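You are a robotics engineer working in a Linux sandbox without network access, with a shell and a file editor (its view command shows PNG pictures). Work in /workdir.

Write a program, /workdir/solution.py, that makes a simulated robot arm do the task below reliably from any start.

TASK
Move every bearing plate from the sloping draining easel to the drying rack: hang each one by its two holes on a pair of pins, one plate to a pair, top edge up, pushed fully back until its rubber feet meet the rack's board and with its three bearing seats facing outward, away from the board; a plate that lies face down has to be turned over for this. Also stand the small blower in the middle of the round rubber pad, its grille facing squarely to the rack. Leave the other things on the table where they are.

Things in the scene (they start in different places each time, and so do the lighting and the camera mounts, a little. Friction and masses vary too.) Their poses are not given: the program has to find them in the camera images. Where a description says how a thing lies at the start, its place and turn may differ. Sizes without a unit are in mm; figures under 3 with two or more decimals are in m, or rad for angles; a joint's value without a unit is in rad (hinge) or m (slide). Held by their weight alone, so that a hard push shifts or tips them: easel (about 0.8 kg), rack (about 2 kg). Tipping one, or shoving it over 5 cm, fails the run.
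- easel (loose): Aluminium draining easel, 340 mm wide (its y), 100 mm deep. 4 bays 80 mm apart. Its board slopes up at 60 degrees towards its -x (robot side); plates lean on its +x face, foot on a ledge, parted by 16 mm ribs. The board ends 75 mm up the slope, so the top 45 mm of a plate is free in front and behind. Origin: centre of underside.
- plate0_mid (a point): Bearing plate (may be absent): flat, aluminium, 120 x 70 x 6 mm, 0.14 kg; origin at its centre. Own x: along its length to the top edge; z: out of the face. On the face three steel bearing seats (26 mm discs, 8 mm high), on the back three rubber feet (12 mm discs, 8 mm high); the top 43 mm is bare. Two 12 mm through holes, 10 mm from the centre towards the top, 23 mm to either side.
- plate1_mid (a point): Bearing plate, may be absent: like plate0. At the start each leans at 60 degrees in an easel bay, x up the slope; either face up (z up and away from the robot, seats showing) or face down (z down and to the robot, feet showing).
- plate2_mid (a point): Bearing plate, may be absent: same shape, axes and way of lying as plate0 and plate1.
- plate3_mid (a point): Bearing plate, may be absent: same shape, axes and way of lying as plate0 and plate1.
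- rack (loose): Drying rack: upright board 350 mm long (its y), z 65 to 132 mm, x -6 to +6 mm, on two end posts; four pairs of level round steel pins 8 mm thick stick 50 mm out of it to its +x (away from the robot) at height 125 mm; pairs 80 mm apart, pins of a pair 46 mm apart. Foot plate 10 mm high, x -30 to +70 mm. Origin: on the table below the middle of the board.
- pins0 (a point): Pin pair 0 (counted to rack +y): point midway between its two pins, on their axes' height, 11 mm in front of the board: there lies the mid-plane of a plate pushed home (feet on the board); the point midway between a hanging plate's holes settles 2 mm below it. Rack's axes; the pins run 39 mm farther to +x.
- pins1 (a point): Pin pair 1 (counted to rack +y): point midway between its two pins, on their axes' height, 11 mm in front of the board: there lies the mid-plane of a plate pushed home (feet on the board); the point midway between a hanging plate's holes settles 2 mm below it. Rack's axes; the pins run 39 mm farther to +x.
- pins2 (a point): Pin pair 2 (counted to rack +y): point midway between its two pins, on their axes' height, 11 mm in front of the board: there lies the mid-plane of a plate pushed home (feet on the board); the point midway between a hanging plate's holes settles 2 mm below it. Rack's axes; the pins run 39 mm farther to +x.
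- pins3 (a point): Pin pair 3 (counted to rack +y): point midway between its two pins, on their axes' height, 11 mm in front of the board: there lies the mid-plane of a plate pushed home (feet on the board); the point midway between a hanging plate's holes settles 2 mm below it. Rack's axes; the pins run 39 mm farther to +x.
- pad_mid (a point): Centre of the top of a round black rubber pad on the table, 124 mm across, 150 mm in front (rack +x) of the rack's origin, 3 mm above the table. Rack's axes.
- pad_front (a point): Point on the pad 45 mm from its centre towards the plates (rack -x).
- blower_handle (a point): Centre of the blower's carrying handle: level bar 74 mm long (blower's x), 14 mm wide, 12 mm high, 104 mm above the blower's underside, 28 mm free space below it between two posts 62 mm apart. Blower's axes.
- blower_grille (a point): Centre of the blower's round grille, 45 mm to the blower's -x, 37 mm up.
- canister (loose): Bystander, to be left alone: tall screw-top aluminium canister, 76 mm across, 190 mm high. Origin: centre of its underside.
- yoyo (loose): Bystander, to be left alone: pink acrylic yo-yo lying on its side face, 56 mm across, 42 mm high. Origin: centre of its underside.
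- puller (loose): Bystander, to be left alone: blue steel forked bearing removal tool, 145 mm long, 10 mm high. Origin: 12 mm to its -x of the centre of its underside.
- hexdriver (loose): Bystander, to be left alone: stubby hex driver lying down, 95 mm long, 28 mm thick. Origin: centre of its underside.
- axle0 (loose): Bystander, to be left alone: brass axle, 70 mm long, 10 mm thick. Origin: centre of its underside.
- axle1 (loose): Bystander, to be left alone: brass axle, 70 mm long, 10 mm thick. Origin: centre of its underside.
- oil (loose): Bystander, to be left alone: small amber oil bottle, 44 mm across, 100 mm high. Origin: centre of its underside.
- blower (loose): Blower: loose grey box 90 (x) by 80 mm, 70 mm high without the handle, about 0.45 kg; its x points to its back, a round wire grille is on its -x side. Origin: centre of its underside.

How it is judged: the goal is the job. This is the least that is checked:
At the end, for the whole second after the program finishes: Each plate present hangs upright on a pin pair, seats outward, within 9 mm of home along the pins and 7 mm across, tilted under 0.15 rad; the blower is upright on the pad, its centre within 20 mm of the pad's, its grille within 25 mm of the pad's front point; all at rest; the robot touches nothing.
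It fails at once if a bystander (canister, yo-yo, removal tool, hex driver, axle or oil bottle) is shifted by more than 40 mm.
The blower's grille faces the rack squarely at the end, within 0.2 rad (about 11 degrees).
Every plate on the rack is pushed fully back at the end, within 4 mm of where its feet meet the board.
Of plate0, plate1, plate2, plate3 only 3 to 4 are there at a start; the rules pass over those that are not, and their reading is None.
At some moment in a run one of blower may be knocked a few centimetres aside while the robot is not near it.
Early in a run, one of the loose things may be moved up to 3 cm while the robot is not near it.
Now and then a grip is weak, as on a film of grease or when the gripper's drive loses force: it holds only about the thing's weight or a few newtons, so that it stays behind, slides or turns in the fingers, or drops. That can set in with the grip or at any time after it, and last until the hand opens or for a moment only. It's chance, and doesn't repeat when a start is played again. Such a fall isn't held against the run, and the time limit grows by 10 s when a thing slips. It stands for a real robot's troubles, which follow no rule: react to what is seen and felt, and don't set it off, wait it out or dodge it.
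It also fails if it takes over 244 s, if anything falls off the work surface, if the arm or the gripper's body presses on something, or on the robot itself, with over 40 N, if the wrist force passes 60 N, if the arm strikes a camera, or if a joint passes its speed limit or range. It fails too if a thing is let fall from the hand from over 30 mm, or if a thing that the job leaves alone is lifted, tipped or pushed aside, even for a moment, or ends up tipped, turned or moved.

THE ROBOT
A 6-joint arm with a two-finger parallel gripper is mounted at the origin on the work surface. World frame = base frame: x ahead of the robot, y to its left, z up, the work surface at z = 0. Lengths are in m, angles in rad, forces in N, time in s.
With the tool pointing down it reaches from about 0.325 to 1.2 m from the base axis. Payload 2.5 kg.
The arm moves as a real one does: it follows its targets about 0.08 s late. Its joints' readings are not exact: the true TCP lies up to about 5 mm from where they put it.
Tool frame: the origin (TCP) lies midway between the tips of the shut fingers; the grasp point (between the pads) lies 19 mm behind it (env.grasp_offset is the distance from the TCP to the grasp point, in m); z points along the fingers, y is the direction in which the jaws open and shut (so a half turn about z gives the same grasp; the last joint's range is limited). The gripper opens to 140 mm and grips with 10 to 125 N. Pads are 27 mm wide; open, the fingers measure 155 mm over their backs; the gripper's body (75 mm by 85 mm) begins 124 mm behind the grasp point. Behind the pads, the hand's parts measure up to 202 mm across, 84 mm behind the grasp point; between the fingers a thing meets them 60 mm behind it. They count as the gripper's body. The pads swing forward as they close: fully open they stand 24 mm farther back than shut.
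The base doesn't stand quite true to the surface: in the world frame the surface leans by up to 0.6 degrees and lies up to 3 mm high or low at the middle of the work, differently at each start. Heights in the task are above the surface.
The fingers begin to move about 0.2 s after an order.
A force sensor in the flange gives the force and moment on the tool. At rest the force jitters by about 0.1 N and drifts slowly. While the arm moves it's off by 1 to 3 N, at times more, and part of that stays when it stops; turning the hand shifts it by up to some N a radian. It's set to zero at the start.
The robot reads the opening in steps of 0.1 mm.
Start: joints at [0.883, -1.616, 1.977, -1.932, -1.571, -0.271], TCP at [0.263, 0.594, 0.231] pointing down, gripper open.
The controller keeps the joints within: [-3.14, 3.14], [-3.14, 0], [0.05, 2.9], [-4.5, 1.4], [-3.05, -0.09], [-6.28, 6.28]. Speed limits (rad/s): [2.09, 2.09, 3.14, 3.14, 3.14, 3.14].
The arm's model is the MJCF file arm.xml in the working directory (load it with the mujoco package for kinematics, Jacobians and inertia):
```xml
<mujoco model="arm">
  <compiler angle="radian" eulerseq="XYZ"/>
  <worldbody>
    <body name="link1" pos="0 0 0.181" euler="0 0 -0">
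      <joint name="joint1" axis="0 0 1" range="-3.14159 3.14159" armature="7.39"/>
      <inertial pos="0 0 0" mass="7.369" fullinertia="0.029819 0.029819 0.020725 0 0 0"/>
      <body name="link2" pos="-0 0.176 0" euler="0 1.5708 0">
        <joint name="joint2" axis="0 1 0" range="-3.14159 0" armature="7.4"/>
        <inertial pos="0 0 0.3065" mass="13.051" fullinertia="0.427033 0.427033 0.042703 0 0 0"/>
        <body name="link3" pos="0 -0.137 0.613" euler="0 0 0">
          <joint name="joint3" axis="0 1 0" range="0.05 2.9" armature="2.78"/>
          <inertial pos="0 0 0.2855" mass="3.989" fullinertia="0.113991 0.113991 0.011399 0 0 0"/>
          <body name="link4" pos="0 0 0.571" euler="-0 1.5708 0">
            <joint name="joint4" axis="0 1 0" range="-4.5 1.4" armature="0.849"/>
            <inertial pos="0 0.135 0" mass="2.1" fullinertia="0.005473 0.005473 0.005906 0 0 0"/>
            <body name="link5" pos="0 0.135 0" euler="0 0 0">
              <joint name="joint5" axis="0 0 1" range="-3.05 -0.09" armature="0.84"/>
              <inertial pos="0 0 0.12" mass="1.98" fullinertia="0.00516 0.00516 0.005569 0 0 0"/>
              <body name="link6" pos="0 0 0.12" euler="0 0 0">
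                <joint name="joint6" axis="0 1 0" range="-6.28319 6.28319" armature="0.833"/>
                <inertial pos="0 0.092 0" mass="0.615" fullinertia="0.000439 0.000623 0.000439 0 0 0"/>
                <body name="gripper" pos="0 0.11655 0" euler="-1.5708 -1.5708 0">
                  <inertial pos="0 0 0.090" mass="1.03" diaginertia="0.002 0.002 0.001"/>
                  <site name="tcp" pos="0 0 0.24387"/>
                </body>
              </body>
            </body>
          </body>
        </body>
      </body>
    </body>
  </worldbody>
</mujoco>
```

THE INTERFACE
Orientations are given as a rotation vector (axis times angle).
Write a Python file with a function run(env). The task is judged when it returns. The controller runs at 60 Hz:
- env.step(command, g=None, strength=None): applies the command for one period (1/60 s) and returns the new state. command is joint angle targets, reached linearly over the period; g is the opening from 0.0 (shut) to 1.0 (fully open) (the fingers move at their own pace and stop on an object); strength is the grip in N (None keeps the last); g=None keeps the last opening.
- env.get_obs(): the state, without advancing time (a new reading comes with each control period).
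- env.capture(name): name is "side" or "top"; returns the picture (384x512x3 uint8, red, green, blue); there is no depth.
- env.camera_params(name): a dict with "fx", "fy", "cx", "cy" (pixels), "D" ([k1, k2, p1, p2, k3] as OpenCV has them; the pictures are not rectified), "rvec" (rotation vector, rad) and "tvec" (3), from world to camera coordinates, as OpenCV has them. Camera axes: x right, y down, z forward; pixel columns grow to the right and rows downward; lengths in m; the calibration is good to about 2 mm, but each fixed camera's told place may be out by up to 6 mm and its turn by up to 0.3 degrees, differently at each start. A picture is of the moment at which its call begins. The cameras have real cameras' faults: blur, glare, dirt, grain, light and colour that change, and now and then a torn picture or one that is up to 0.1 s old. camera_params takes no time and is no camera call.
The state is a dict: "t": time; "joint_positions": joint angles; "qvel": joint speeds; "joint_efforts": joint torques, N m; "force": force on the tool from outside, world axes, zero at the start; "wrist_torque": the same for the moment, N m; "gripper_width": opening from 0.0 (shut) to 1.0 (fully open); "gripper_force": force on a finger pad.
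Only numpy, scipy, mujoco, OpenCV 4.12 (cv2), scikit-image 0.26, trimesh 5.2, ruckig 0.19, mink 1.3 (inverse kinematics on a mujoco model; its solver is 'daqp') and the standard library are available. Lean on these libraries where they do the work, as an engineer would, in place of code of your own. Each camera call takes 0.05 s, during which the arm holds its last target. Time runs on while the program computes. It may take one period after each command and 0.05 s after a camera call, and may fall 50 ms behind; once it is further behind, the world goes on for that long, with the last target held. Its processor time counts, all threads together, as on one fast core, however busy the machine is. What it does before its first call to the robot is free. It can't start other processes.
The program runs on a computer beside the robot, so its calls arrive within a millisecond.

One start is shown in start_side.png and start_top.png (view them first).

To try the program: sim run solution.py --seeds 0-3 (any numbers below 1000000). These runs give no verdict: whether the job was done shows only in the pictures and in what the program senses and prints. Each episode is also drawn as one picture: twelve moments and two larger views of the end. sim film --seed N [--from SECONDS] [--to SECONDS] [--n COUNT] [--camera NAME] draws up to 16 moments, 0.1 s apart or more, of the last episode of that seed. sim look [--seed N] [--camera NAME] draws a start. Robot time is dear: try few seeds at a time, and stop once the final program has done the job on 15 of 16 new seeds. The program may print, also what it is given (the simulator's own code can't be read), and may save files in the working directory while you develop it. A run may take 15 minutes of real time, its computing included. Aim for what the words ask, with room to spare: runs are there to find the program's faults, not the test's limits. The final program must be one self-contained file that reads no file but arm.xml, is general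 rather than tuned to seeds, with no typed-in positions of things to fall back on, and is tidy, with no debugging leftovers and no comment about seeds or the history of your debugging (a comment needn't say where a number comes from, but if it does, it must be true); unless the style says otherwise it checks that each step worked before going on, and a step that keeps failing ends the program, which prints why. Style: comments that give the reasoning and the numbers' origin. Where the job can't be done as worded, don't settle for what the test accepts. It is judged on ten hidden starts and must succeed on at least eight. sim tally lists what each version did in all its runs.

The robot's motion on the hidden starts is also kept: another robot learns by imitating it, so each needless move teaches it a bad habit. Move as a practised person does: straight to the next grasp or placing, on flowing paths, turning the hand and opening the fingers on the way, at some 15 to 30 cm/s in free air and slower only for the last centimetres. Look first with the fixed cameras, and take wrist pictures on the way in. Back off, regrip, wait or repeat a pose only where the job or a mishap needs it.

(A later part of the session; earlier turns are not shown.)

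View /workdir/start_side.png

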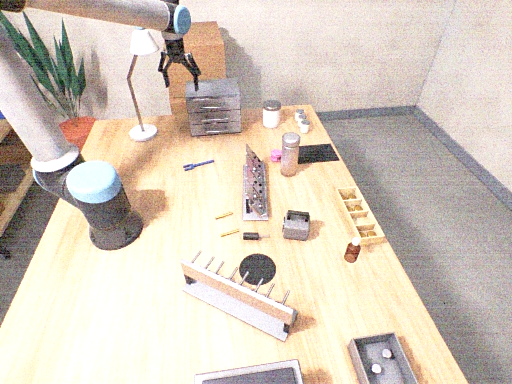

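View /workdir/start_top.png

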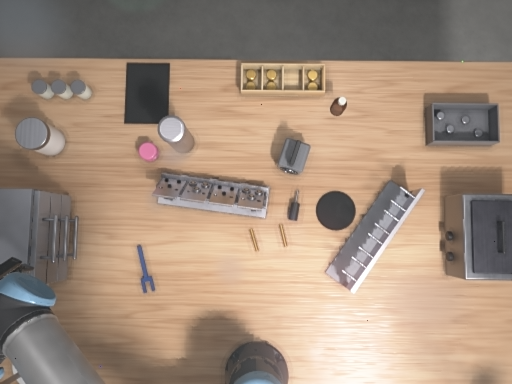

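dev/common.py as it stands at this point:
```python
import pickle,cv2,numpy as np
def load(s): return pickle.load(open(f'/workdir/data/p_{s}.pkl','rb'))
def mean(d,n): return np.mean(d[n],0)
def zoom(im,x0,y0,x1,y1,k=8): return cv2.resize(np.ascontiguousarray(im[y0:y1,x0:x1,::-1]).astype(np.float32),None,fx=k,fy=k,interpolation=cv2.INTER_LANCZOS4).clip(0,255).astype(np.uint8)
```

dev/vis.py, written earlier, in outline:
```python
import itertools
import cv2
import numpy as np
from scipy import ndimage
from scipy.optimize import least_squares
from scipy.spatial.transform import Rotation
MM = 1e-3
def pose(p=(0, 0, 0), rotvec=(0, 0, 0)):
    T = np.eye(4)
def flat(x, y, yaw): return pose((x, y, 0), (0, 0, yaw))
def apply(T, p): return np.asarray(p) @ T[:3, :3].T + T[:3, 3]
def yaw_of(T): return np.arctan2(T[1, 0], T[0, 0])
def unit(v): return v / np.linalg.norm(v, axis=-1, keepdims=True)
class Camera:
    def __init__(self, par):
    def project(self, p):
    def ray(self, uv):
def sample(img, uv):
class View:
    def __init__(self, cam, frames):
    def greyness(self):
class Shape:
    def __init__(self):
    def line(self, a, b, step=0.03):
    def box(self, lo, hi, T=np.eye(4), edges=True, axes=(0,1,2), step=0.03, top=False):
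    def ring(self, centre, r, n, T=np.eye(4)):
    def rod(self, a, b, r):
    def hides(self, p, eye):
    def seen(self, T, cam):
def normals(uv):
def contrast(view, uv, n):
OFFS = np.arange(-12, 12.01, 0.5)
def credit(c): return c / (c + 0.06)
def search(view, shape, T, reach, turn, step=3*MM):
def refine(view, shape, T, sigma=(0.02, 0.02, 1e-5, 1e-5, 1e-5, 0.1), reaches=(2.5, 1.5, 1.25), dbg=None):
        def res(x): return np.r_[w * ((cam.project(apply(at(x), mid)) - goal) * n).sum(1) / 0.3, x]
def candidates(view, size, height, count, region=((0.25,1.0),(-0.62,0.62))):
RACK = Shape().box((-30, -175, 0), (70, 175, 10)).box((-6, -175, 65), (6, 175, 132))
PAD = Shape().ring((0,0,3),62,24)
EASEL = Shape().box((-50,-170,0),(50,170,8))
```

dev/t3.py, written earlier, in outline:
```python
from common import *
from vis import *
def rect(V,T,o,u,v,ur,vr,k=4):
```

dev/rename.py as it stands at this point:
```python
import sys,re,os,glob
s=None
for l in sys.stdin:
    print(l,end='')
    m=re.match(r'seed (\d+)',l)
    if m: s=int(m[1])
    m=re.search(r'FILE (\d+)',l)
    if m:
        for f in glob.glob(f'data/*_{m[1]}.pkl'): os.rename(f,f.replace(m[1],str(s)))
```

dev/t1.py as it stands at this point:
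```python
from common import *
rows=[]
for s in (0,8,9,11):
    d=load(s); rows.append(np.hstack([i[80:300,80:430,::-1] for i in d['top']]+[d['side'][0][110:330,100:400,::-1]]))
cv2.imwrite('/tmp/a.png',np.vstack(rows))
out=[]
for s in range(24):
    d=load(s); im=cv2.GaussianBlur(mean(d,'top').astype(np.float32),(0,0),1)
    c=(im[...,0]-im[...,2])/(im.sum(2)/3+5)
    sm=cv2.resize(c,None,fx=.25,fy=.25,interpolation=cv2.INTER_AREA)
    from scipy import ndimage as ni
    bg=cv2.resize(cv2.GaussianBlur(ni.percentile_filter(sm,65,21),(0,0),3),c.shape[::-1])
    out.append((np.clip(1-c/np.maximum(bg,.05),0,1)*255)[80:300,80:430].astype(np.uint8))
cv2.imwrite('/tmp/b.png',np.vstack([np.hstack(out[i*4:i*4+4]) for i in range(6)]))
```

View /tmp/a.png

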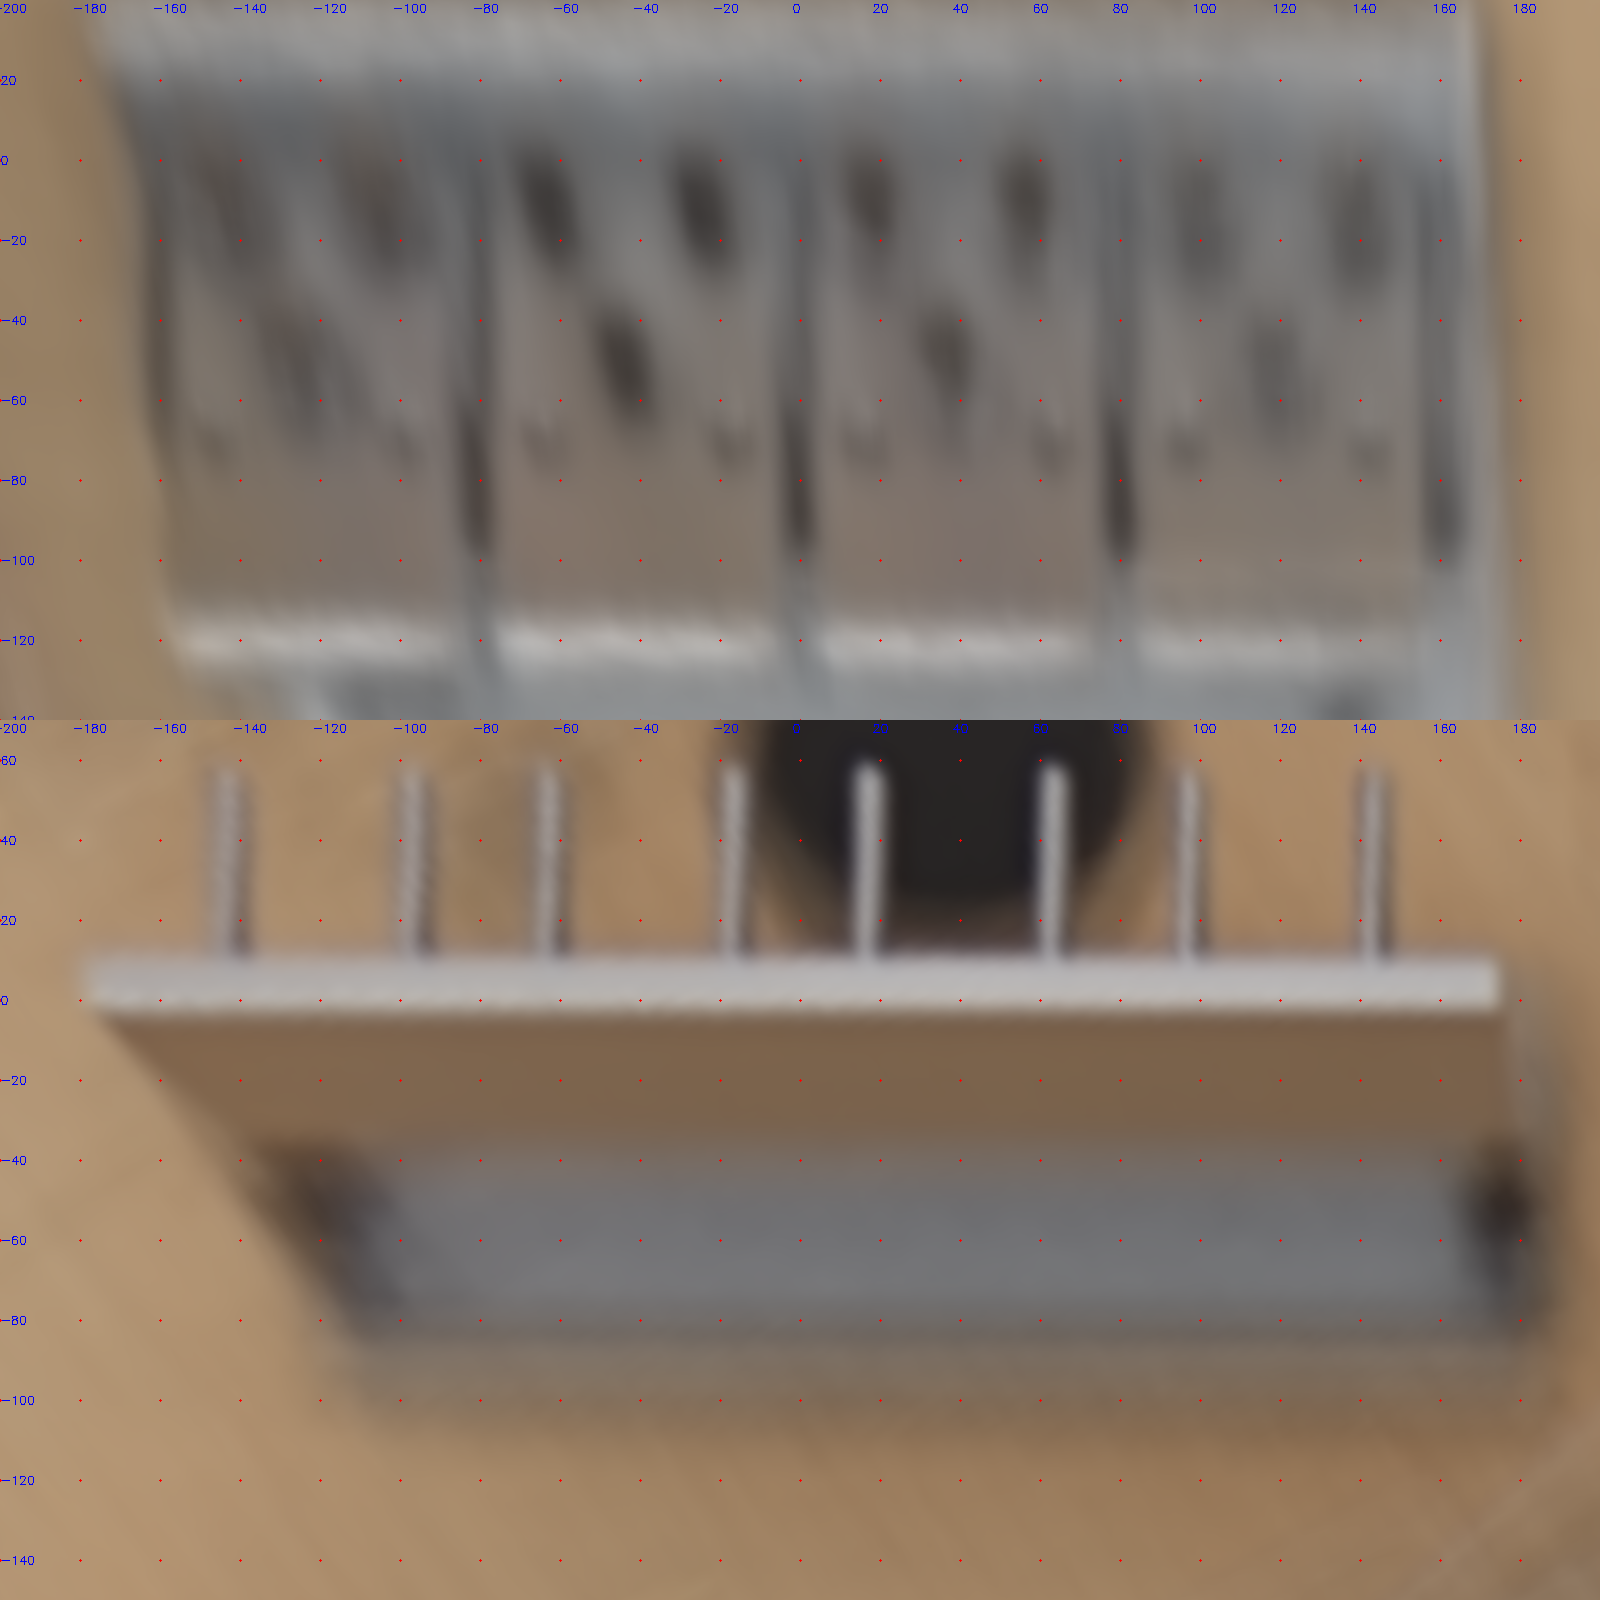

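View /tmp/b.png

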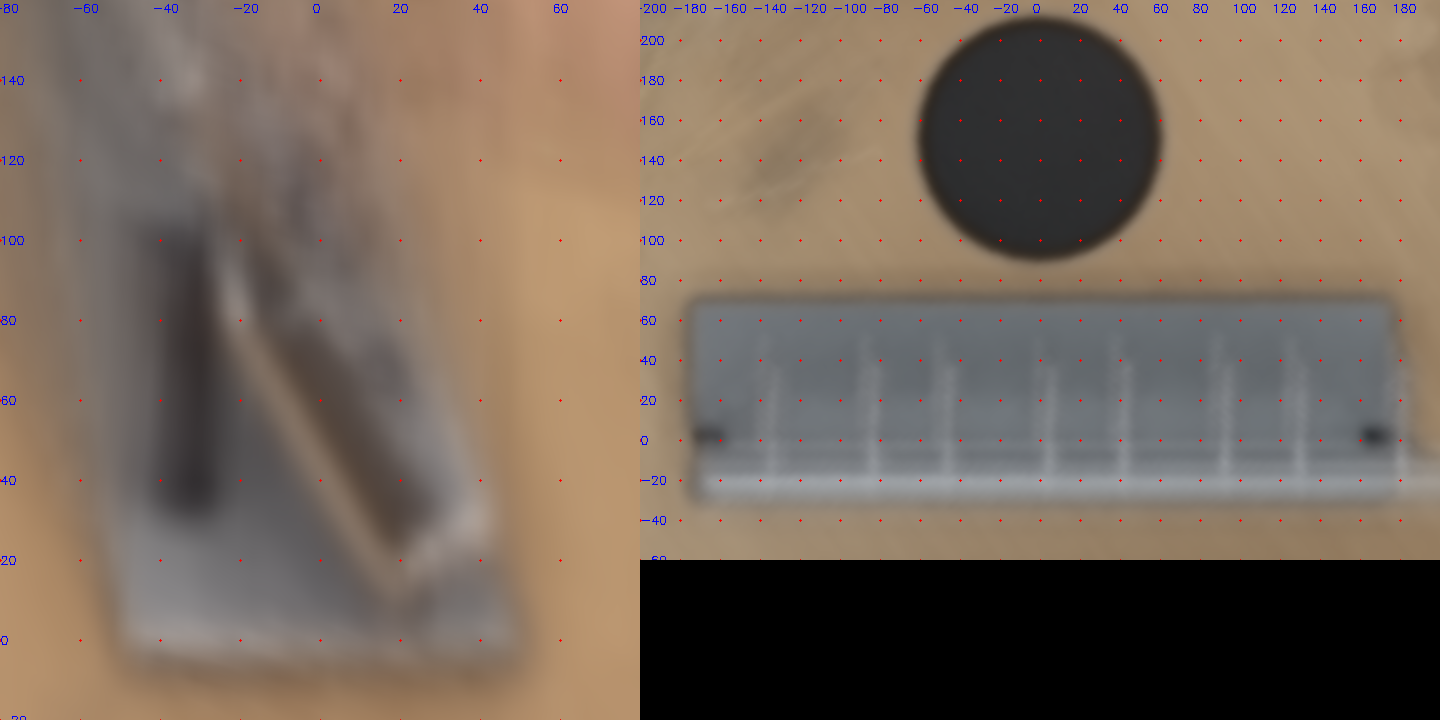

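```bash
cd /workdir/dev; cat > t4.py <<'E'
from common import *
from vis import *
from t3 import rect,grid
res=pickle.load(open('/tmp/fit.pkl','rb'))
VV=[{n:View(Camera(d['par'][n]),d[n]) for n in('top','side')} for d in map(load,range(24))]
def lean(x0,z0,y=0):
    T=pose((x0*MM,y*MM,z0*MM)); c,s=.5,np.sqrt(.75)
    T[:3,:3]=np.array([[-c,0,s],[0,-1,0],[s,0,c]]).T
    return T@pose((.06,0,0))
def easel(h,x0,z0):
    S=Shape().box((-50,-170,0),(50,170,h))
    S.box((-60,-170,-17),(15,170,-11),lean(x0,z0),edges=False)
    S.box((-66,-170,-17),(-60,170,12),lean(x0,z0),edges=False)
    for y in(-120,-40,40,120): S.box((-10,-35,-3),(60,35,3),lean(x0,z0,y),edges=False)
    for y in(-120,-40,40,120):
        L=lean(x0,z0,y)
        for a,b in [((60,-35,3),(60,35,3)),((60,-35,-3),(60,35,-3)),((0,35,3),(60,35,3)),((0,-35,3),(60,-35,3))]: S.line(*apply(L,np.array([a,b])*MM))
    return S
def tot(p):
    S=easel(*p);o=[]
    for n in('top','side'):
        o.append(np.mean([refine(VV[s][n],S,res[s][n][1])[0] for s in range(24)]))
    return np.round(o,4)
if __name__=='__main__':
  for h in(4,6,8,10,12): print(h,tot((h,30,22)))
  for z in (14,18,22,26,30): print(z,[tot((8,x,z)).tolist() for x in(26,28,30,32,34)])
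E
OMP_NUM_THREADS=1 python t4.py
```

```text
4 [0.6532 0.6644]
6 [0.6527 0.6651]
8 [0.6524 0.6634]
10 [0.6514 0.6597]
12 [0.6504 0.6576]
14 [[0.6213, 0.6569], [0.641, 0.6601], [0.6502, 0.6619], [0.6449, 0.6581], [0.6352, 0.6523]]
18 [[0.6247, 0.6636], [0.645, 0.6636], [0.6521, 0.6628], [0.6448, 0.6557], [0.6314, 0.6433]]
22 [[0.6299, 0.6667], [0.6471, 0.6641], [0.6524, 0.6634], [0.6405, 0.6508], [0.6235, 0.6349]]
26 [[0.6307, 0.6652], [0.6483, 0.6638], [0.6502, 0.6558], [0.6368, 0.6408], [0.6169, 0.6311]]
30 [[0.6341, 0.6636], [0.6464, 0.6583], [0.6454, 0.6473], [0.629, 0.6349], [0.6033, 0.628]]
```

```bash
cd /workdir/dev; cat > t5.py <<'E'
from t4 import *
S=easel(6,29.5,23)
out=[];F=[]
for s in range(24):
    V=VV[s]['top']; sc,E=search(V,S,res[s]['top'][1],.012,.04,2*MM); sc,E=refine(V,S,E)
    sc2,E2=search(VV[s]['side'],S,res[s]['side'][1],.012,.04,2*MM); sc2,E2=refine(VV[s]['side'],S,E2)
    print(s,round(sc,2),round(sc2,2),((E2-E)[:2,3]*1e3).round(1),((res[s]['side'][0]-res[s]['top'][0])[:2,3]*1e3).round(1),np.degrees(yaw_of(E2)-yaw_of(E)).round(2))
    res[s]['top']=(res[s]['top'][0],E);res[s]['side']=(res[s]['side'][0],E2)
    im=rect(V,E@lean(29.5,23),(0,0,9),(0,1,0),(-1,0,0),(-170,170),(-90,70),1.5)
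    F.append(im)
    im=im.clip(0,255).astype(np.uint8)[...,::-1].copy(); cv2.putText(im,str(s),(0,15),0,.6,(255,0,0),2)
    out.append(im)
cv2.imwrite('/tmp/a.png',np.vstack([np.hstack(out[i*4:i*4+4]) for i in range(6)]))
cv2.imwrite('/tmp/b.png',grid(cv2.resize(np.mean(F,0),(1360,640)),(-170,170),(-90,70)))
pickle.dump(res,open('/tmp/fit2.pkl','wb'))
E
OMP_NUM_THREADS=1 python t5.py
```

View /tmp/a.png

View /tmp/b.png

```text
0 0.6 0.69 [-11.    3.9] [-6.8 -0. ] 1.03
1 0.63 0.72 [  6.8 -12.3] [  5.7 -15.6] -0.46
2 0.71 0.67 [-2.4  4.6] [-0.7  1.3] 1.31
3 0.7 0.71 [ 2.7 -0.5] [ 0.4 -0.6] 0.12
4 0.65 0.66 [-1.4  3.5] [ 3.6 -0.5] 0.85
5 0.67 0.63 [-3.1  3.8] [-0.4 -1.4] -0.42
6 0.65 0.68 [ 6.8 13.1] [4.1 8.3] -0.52
7 0.73 0.62 [-4.4  3.3] [-1.9  4. ] 0.1
8 0.67 0.63 [ -1.6 -13.9] [-0.7 -4.1] 0.19
9 0.56 0.7 [-14.   -1.2] [-10.    1.9] -0.01
10 0.64 0.71 [-0.8 12.9] [-0.4  7. ] -0.65
11 0.53 0.66 [10.2  4. ] [ 7.5 -0.8] 1.37
12 0.64 0.64 [-11.2  -1.1] [-3.9  3.3] 0.72
13 0.7 0.71 [-8.   1.7] [-8.3  1.3] -0.1
14 0.66 0.73 [  3.4 -11.4] [-0.9 -4.8] 0.14
15 0.63 0.57 [-1.5 -9.3] [-3.7 -4.6] -0.33
16 0.61 0.7 [-0.4  3.3] [5.  5.2] -0.24
17 0.68 0.77 [ 4.8 -2.8] [ 3.3 -6.4] -0.06
18 0.67 0.58 [ 0.6 10.6] [-0.2  6.3] 0.32
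19 0.64 0.63 [-2.3 -3.9] [-3.2 -5.6] -0.09
20 0.61 0.62 [-0.6 -7.8] [3.  4.1] 0.1
21 0.68 0.62 [ -9.9 -13.5] [-6.3 -7.5] 0.09
22 0.73 0.67 [-2.7  6.1] [1.  2.4] 1.05
23 0.7 0.67 [-8.5  3.5] [-5.2  5.7] 0.2
```

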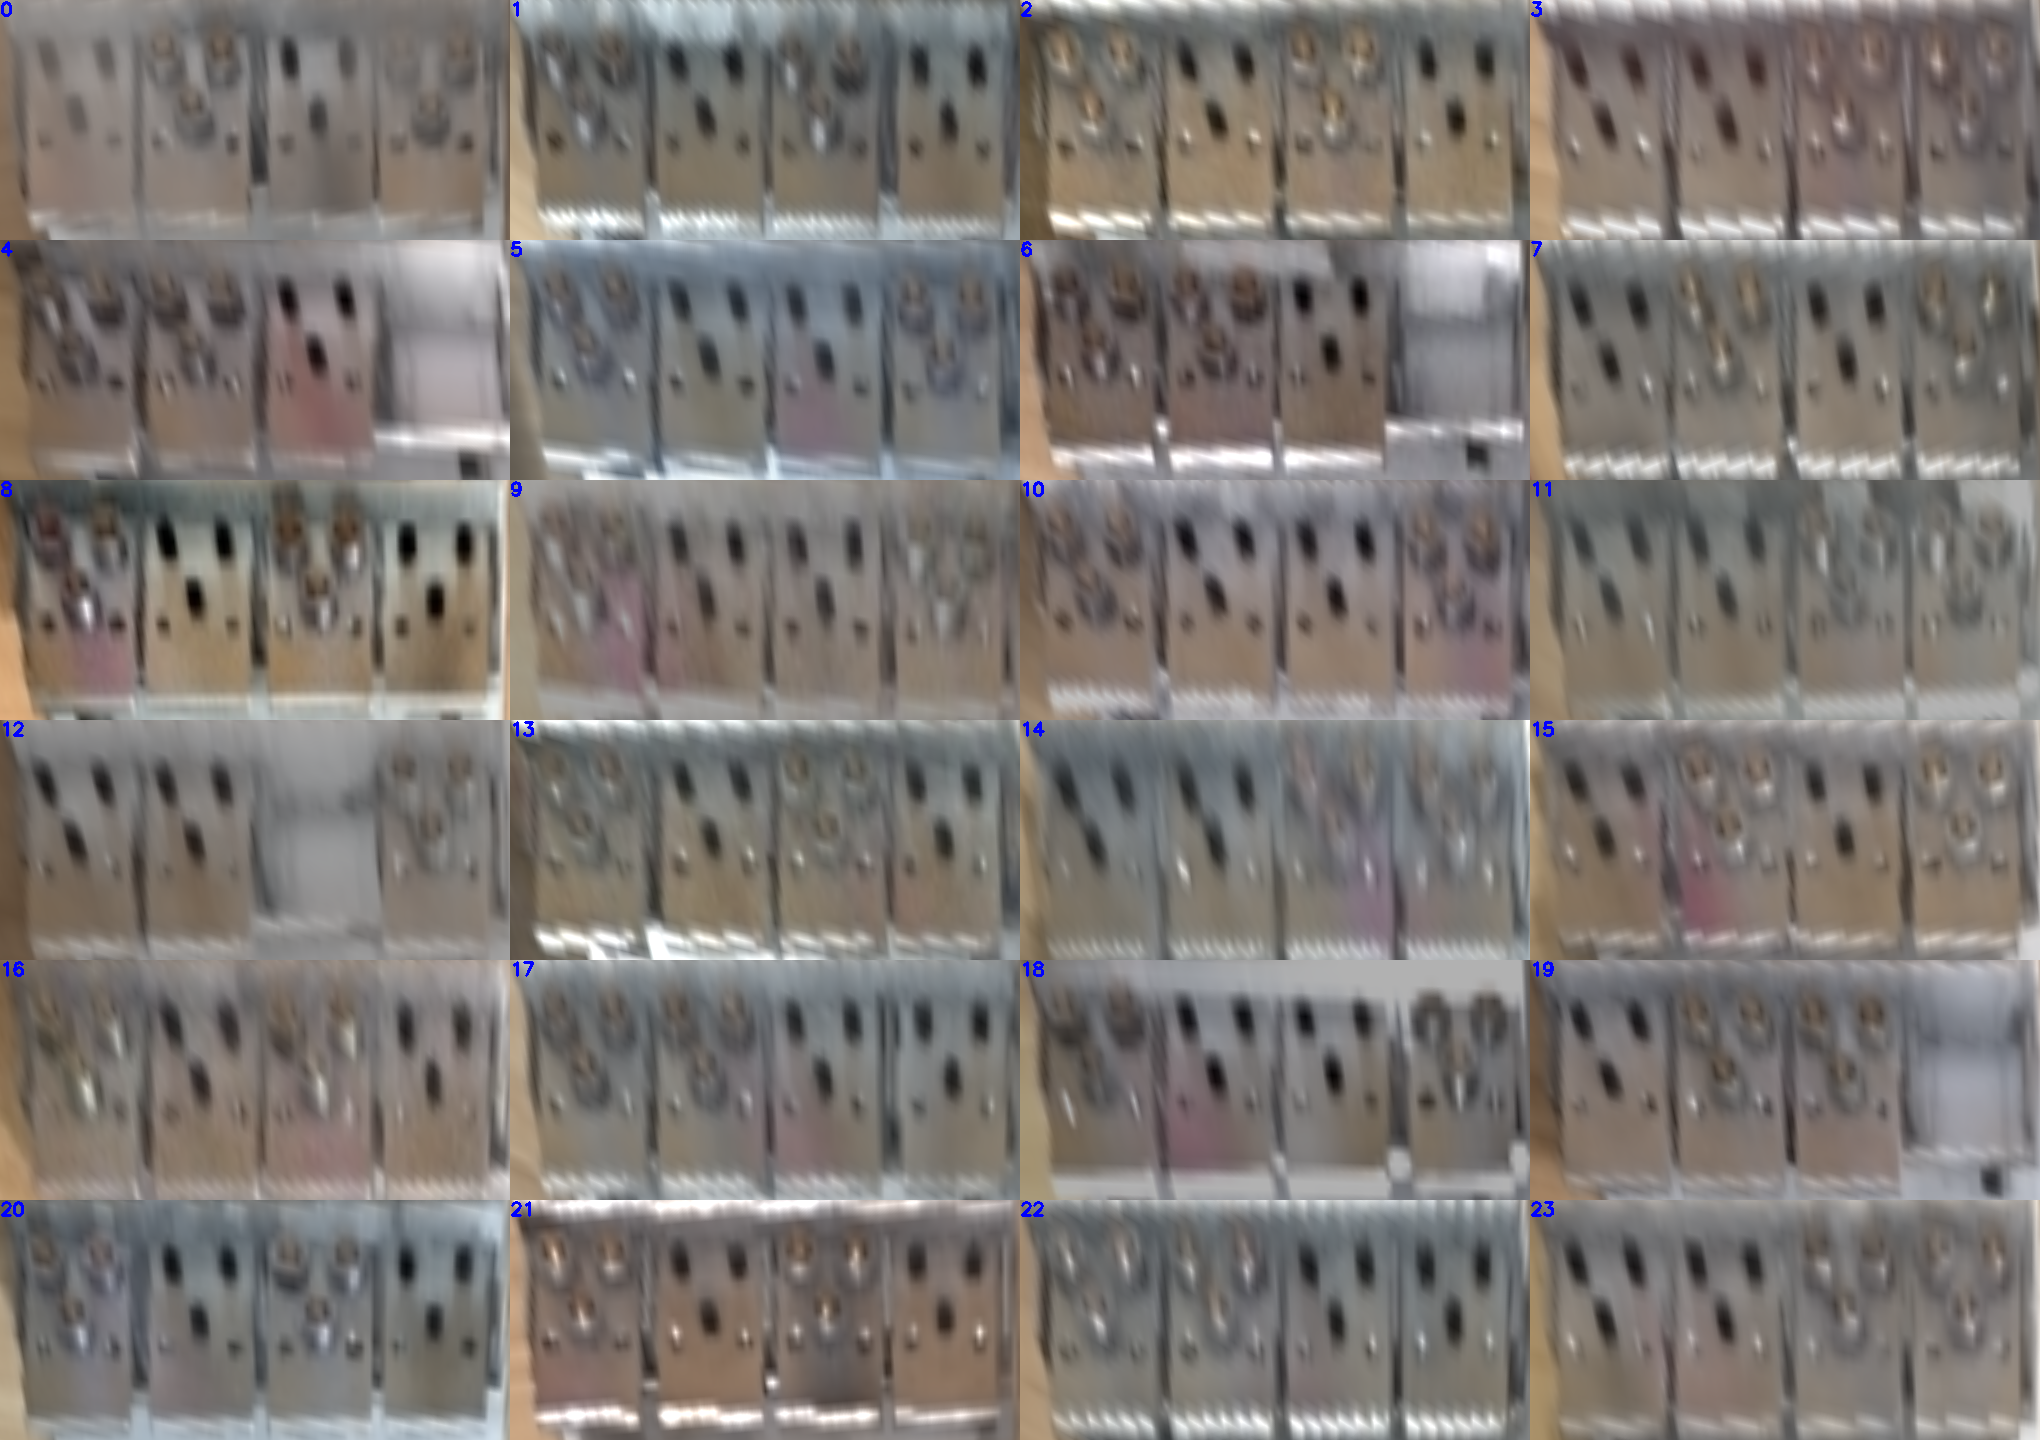

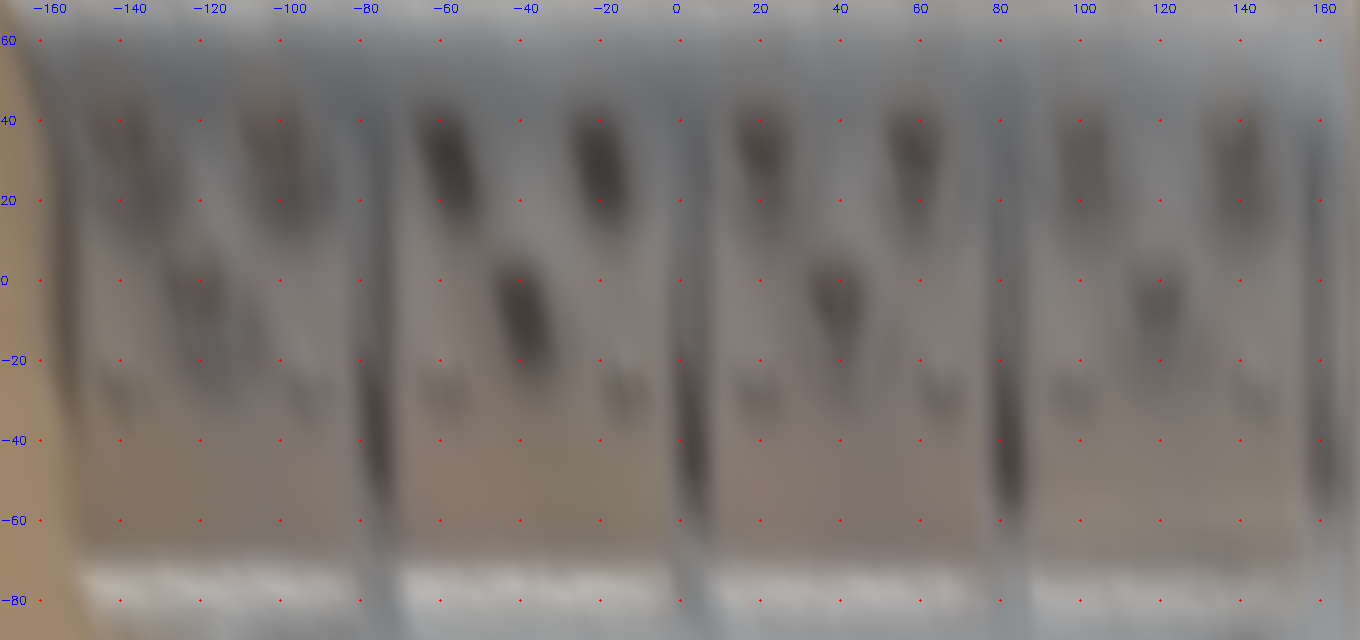

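```bash
cd /workdir/dev; cat > mot.py <<'E'
import mink, mujoco, ruckig
DT = 1 / 60
STROKE = 0.14
def turn_between(A, B): return cv2.Rodrigues(B[:3, :3] @ A[:3, :3].T)[0].ravel()

def progress(length, angle, speed):
    v = min(speed / max(length, 1e-6), 1.5 / max(angle, 1e-6))
    a = min(1.0 / max(length, 1e-6), 4.0 / max(angle, 1e-6))
    v, a = min(v, 20), min(a, 200)
    inp, traj = ruckig.InputParameter(1), ruckig.Trajectory(1)
    inp.target_position, inp.max_velocity, inp.max_acceleration, inp.max_jerk = [1.0], [v], [a], [8 * a]
    ruckig.Ruckig(1).calculate(inp, traj)
    return np.array([traj.at_time(t)[0][0] for t in np.arange(DT, traj.duration, DT)] + [1.0])

class Arm:
    def __init__(self, env):
        self.env = env
        self.model = mujoco.MjModel.from_xml_path("arm.xml")
        self.ik, self.fk = mink.Configuration(self.model), mink.Configuration(self.model)
        self.task = mink.FrameTask("tcp", "site", 1.0, 1.0)
        self.obs = env.get_obs()
        self.ik.update(self.obs["joint_positions"])
        self.target = self.tcp()
        self.forces = []
        self.log=[]; self.tag=''
    def tcp(self):
        self.fk.update(self.obs["joint_positions"])
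        return self.fk.get_transform_frame_to_world("tcp", "site").as_matrix()
    def step(self, T=None, gap=None, strength=None):
        if T is not None:
            self.task.set_target(mink.SE3.from_matrix(T))
            for _ in range(2):
                self.ik.integrate_inplace(mink.solve_ik(self.ik, [self.task], 1.0, "daqp", 1e-8), 1.0)
            self.target = T
        self.obs = self.env.step(self.ik.q, None if gap is None else gap / STROKE, strength)
        self.forces.append(self.obs["force"])
        self.log.append((self.tag,self.obs,self.target,self.tcp()))
    def hold(self, seconds, **kw):
        for _ in range(round(seconds / DT)): self.step(**kw)
    def force(self, n=3): return np.mean(self.forces[-n:], 0)
    def path(self, legs):
        start = A = self.target; plan = []; t0 = 0; prev=None
        for B, speed, blend in legs:
            d, r = B[:3, 3] - A[:3, 3], turn_between(A, B)
            s = progress(np.linalg.norm(d), np.linalg.norm(r), speed)
            if plan:
                pt, ps, pd, _ = plan[-1]
                lap = min(np.sum((1 - ps) * np.linalg.norm(pd) < prev), np.sum(s * np.linalg.norm(d) < prev), len(ps) // 2, len(s) // 2)
                t0 = pt + len(ps) - lap
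            plan.append((t0, s, d, r)); A = B; prev = blend
        for i in range(t0 + len(s)):
            T = start.copy()
            for t, s, d, r in plan:
                if i >= t:
                    k = s[min(i - t, len(s) - 1)]
                    T[:3, 3] += k * d
                    T[:3, :3] = cv2.Rodrigues(k * r)[0] @ T[:3, :3]
            yield T
    def move(self, *legs, gap=None):
        for T in self.path(legs): self.step(T, gap)
    def touch(self, direction, far, speed=0.01, limit=2.0, f0=None):
        f0 = self.force(8) if f0 is None else f0
        for T in self.path([(pose(direction * far) @ self.target, speed, 0)]):
            self.step(T)
            if (f0 - self.force(2)) @ direction > limit:
                p = self.tcp()
                T = pose(direction * ((p - T)[:3, 3] @ direction)) @ T
                self.step(T)
                return p
E
cat > exp1.py <<'E'
import pickle,time
def lean(y=0,x0=29.5,z0=23):
    T=pose((x0*MM,y*MM,z0*MM)); c,s=.5,np.sqrt(.75)
    T[:3,:3]=np.array([[-c,0,s],[0,-1,0],[s,0,c]]).T
    return T@pose((.06,0,0))
EASEL=Shape().box((-50,-170,0),(50,170,6))
EASEL.box((-60,-170,-17),(15,170,-11),lean(),edges=False).box((-66,-170,-17),(-60,170,12),lean(),edges=False)
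for y in(-120,-40,40,120):
    L=lean(y); EASEL.box((-10,-35,-3),(60,35,3),L,edges=False)
    for a,b in [((60,-35,3),(60,35,3)),((60,-35,-3),(60,35,-3)),((0,35,3),(60,35,3)),((0,-35,3),(60,-35,3))]: EASEL.line(*apply(L,np.array([a,b])*MM))
def axes(y,z,p):
    T=pose(p);T[:3,:3]=np.array([np.cross(y,z),y,z]).T;return T
def run(env):
  A=Arm(env); pics=[]
  cams={n:Camera(env.camera_params(n)) for n in('top','side')}
  def look(n,k=3):
    f=[env.capture(n) for _ in range(k)]; pics.append((A.tag,n,f,A.tcp())); return View(cams[n],f)
  try:
    V={n:look(n) for n in cams}
    c=candidates(V['top'],(.1,.35),.02,2);c.sort(key=lambda c:c[1][1,3])
    R=c[0][1]@flat(-.015,0,0); E=c[1][1]; o={}
    for n in V:
        R=search(V[n],RACK,R,.018,.06)[1]; sr,R=refine(V[n],RACK,R)
        E=search(V[n],EASEL,E,.018,.06)[1]; se,E=refine(V[n],EASEL,E); o[n]=(R,E)
    R,E=[flat(*(o['top'][i][:2,3]+o['side'][i][:2,3])/2,(yaw_of(o['top'][i])+yaw_of(o['side'][i]))/2) for i in(0,1)]
    X,Y,Z=R[:3,:3].T
    down=[True,False,True,False]
    for k,(bay,pin) in enumerate([(120,120),(40,40)]):
        P=E@lean(bay); u=P[:3,0]; n=P[:3,2]
        sg=np.sign(A.target[:3,1]@n)
        G=axes(sg*n,-u,apply(P,(.03,0,0)))
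        A.tag=f'go{k}'
        A.move((pose((0,0,.05))@A.target,.25,.04),(pose(u*.08)@G,.28,.04),(G,.1,0),gap=.036)
        A.tag=f'close{k}'; A.hold(.2); A.hold(1.0,gap=0,strength=60); look('side');look('top')
        H=lambda x,z:axes(sg*X*(-1 if down[k] else 1),-Z,apply(R,(x*MM,pin*MM,(z+20)*MM)))
        A.tag=f'carry{k}'
        A.move((pose(u*.06+(0,0,.06))@G,.15,.04),(H(36,240),.28,.03),(H(36,215),.1,0)); A.hold(.3); look('side');look('top')
        A.tag=f'down{k}'; p=A.touch(-Z,.03); A.hold(.3); look('side')
        dz=p[2,3]*1e3-(129+70+20); print('dz',dz)
        A.tag=f'round{k}'
        A.move((H(36,205+dz),.1,.005),(H(80,205+dz),.15,.015),(H(80,125+dz),.15,0));A.hold(.3);look('side');look('top')
        A.move((H(70,125+dz),.15,0));A.hold(.3);look('side')
        A.tag=f'in{k}'; p=A.touch(-X,.03); A.hold(.3); look('side')
        if p is not None:
            xt=apply(np.linalg.inv(R),p[:3,3])[0]*1e3; print('tip',xt)
            for dy in (2,-2,4,-4,6,-6,8,-8):
                A.move((H(xt+2,125+dz)@pose(),.05,0),(pose(Y*dy*MM)@H(xt+2,125+dz),.05,0));A.hold(.2)
                p=A.touch(-X,.01); print(dy,None if p is None else apply(np.linalg.inv(R),p[:3,3])*1e3)
                if p is None: break
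                A.hold(.15)
                A.move((pose(X*.003)@A.target,.05,0))
        A.tag=f'probe{k}'
        C=A.target
        for d in(Y,Z):
            A.hold(.2);f0=A.force(8); pp=[]
            for s in(1,-1):
                p=A.touch(s*d,.007,.004,1.5,f0); A.hold(.1); pp.append(np.nan if p is None else (p-C)[:3,3]@d*1e3); A.move((C,.02,0))
            print('range',pp)
            if np.isfinite(pp).all(): C=pose(d*np.mean(pp)*MM)@C; A.move((C,.02,0))
        A.hold(.2); look('side')
        A.tag=f'home{k}'; p=A.touch(-X,.06,.015); print('home',apply(np.linalg.inv(R),p[:3,3])*1e3 if p is not None else None); A.hold(.3); look('side')
        A.tag=f'open{k}'; A.hold(.6,gap=.03); A.move((pose((0,0,.07))@A.target,.2,0)); look('side')
  finally:
    k=time.time_ns(); print('FILE',k)
    pickle.dump(dict(par={n:env.camera_params(n) for n in cams},pics=pics,log=A.log,R=R,E=E),open(f'data/e_{k}.pkl','wb'))
E
cat vis.py mot.py exp1.py > x.py; cd ..; time sim run dev/x.py --seeds 15 | python dev/rename.py
```

```text
seed 15: ran (59.24 s, 0.36 s of it while the program computed)
  peaks (forces smoothed over 0.04 s; joint_speed as a share of its limit): {'wrist_N': 3.87, 'joint_speed': 0.56}
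  printed:
    dz -8.992764597906671
    range [np.float64(3.7591687648460406), np.float64(-0.5874412333224804)]
    range [np.float64(1.9446929666011303), np.float64(-1.8379252877445684)]
    home [ 15.54951092 121.69199148 135.94598658]
    dz -8.69967784061896
    tip 57.8136917865583
    2 [ 57.66637777  42.13381344 136.16141289]
    -2 [ 57.81920104  38.12724008 136.17086868]
    4 None
    range [np.float64(3.1627031029102293), np.float64(-1.1362545549671867)]
    range [np.float64(2.057140828452625), np.float64(-1.7882932402738805)]
    home [ 15.93527626  45.1457069  136.29351679]
    FILE 1799214902070933287
seed 15 drawn, picture: /workdir/pics/film_29_15.png
1 run

real	2m39.039s
user	0m0.074s
sys	0m0.037s
```

View /workdir/pics/film_29_15.png

```bash
cd /workdir/dev; python -c "import matplotlib; print('mpl')"; cat > t6.py <<'E'
from common import *
from vis import *
d=pickle.load(open('../data/e_15.pkl','rb'))
out=[]
for tag,n,f,T in d['pics'][2:]:
    cam=Camera(d['par'][n]);V=View(cam,f);u,v=cam.project(apply(T,(0,0,.02))).astype(int)
    im=zoom(V.rgb,u-40,v-40,u+40,v+40,5);cv2.putText(im,tag+n,(0,15),0,.6,(255,0,0),2);out.append(im)
out=out[:20]
cv2.imwrite('/tmp/a.png',np.vstack([np.hstack(out[i*5:i*5+5]) for i in range(4)]))
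E
python t6.py
```

View /tmp/a.png

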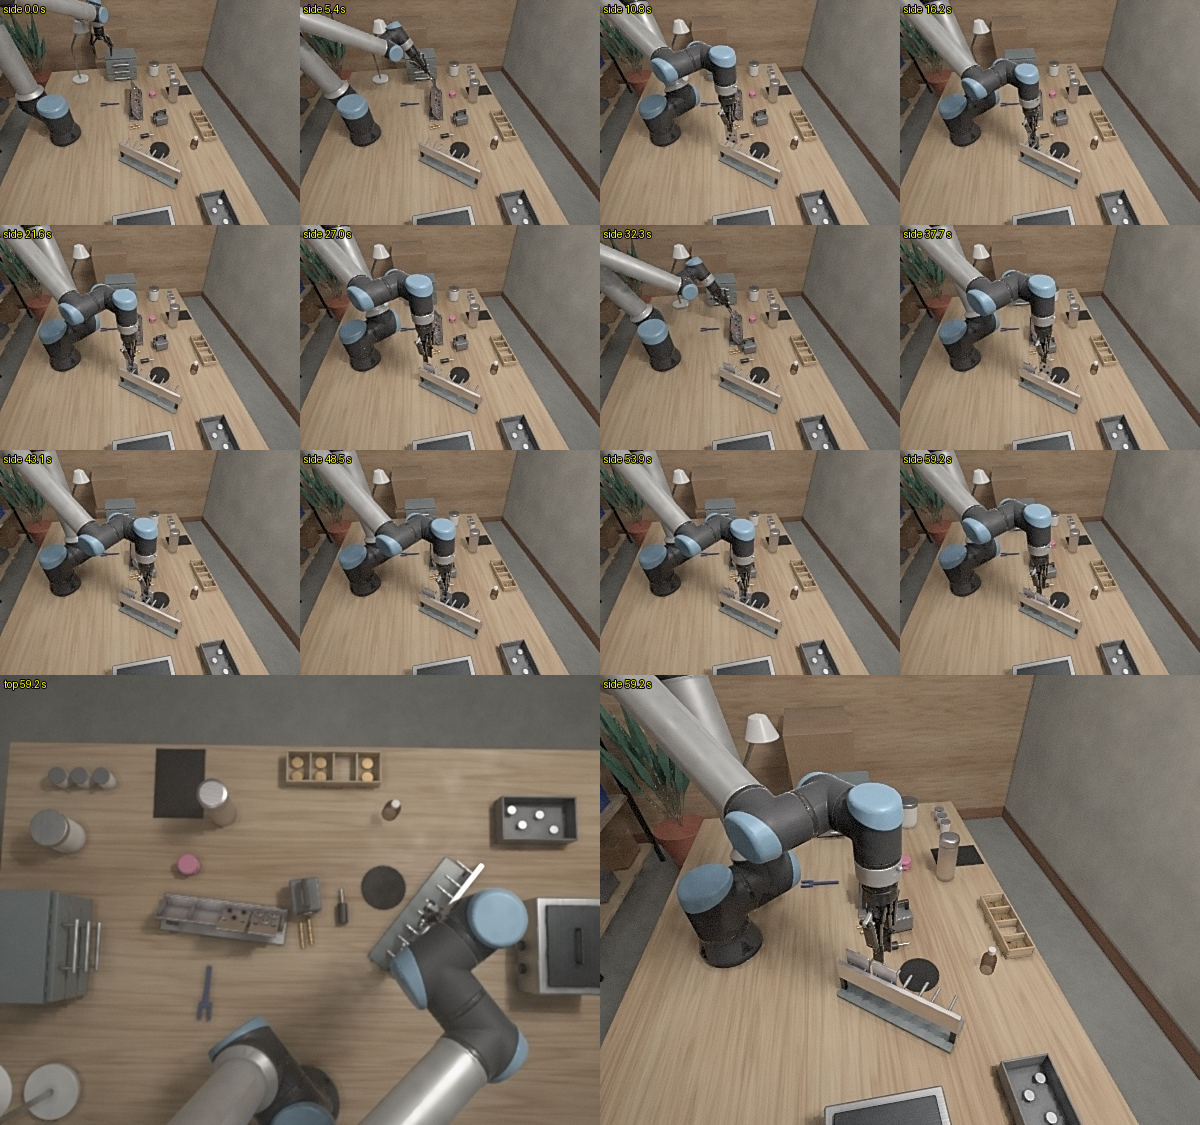

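```text
Traceback (most recent call last):
  File "<string>", line 1, in <module>
    import matplotlib; print('mpl')
    ^^^^^^^^^^^^^^^^^
ModuleNotFoundError: No module named 'matplotlib'
```

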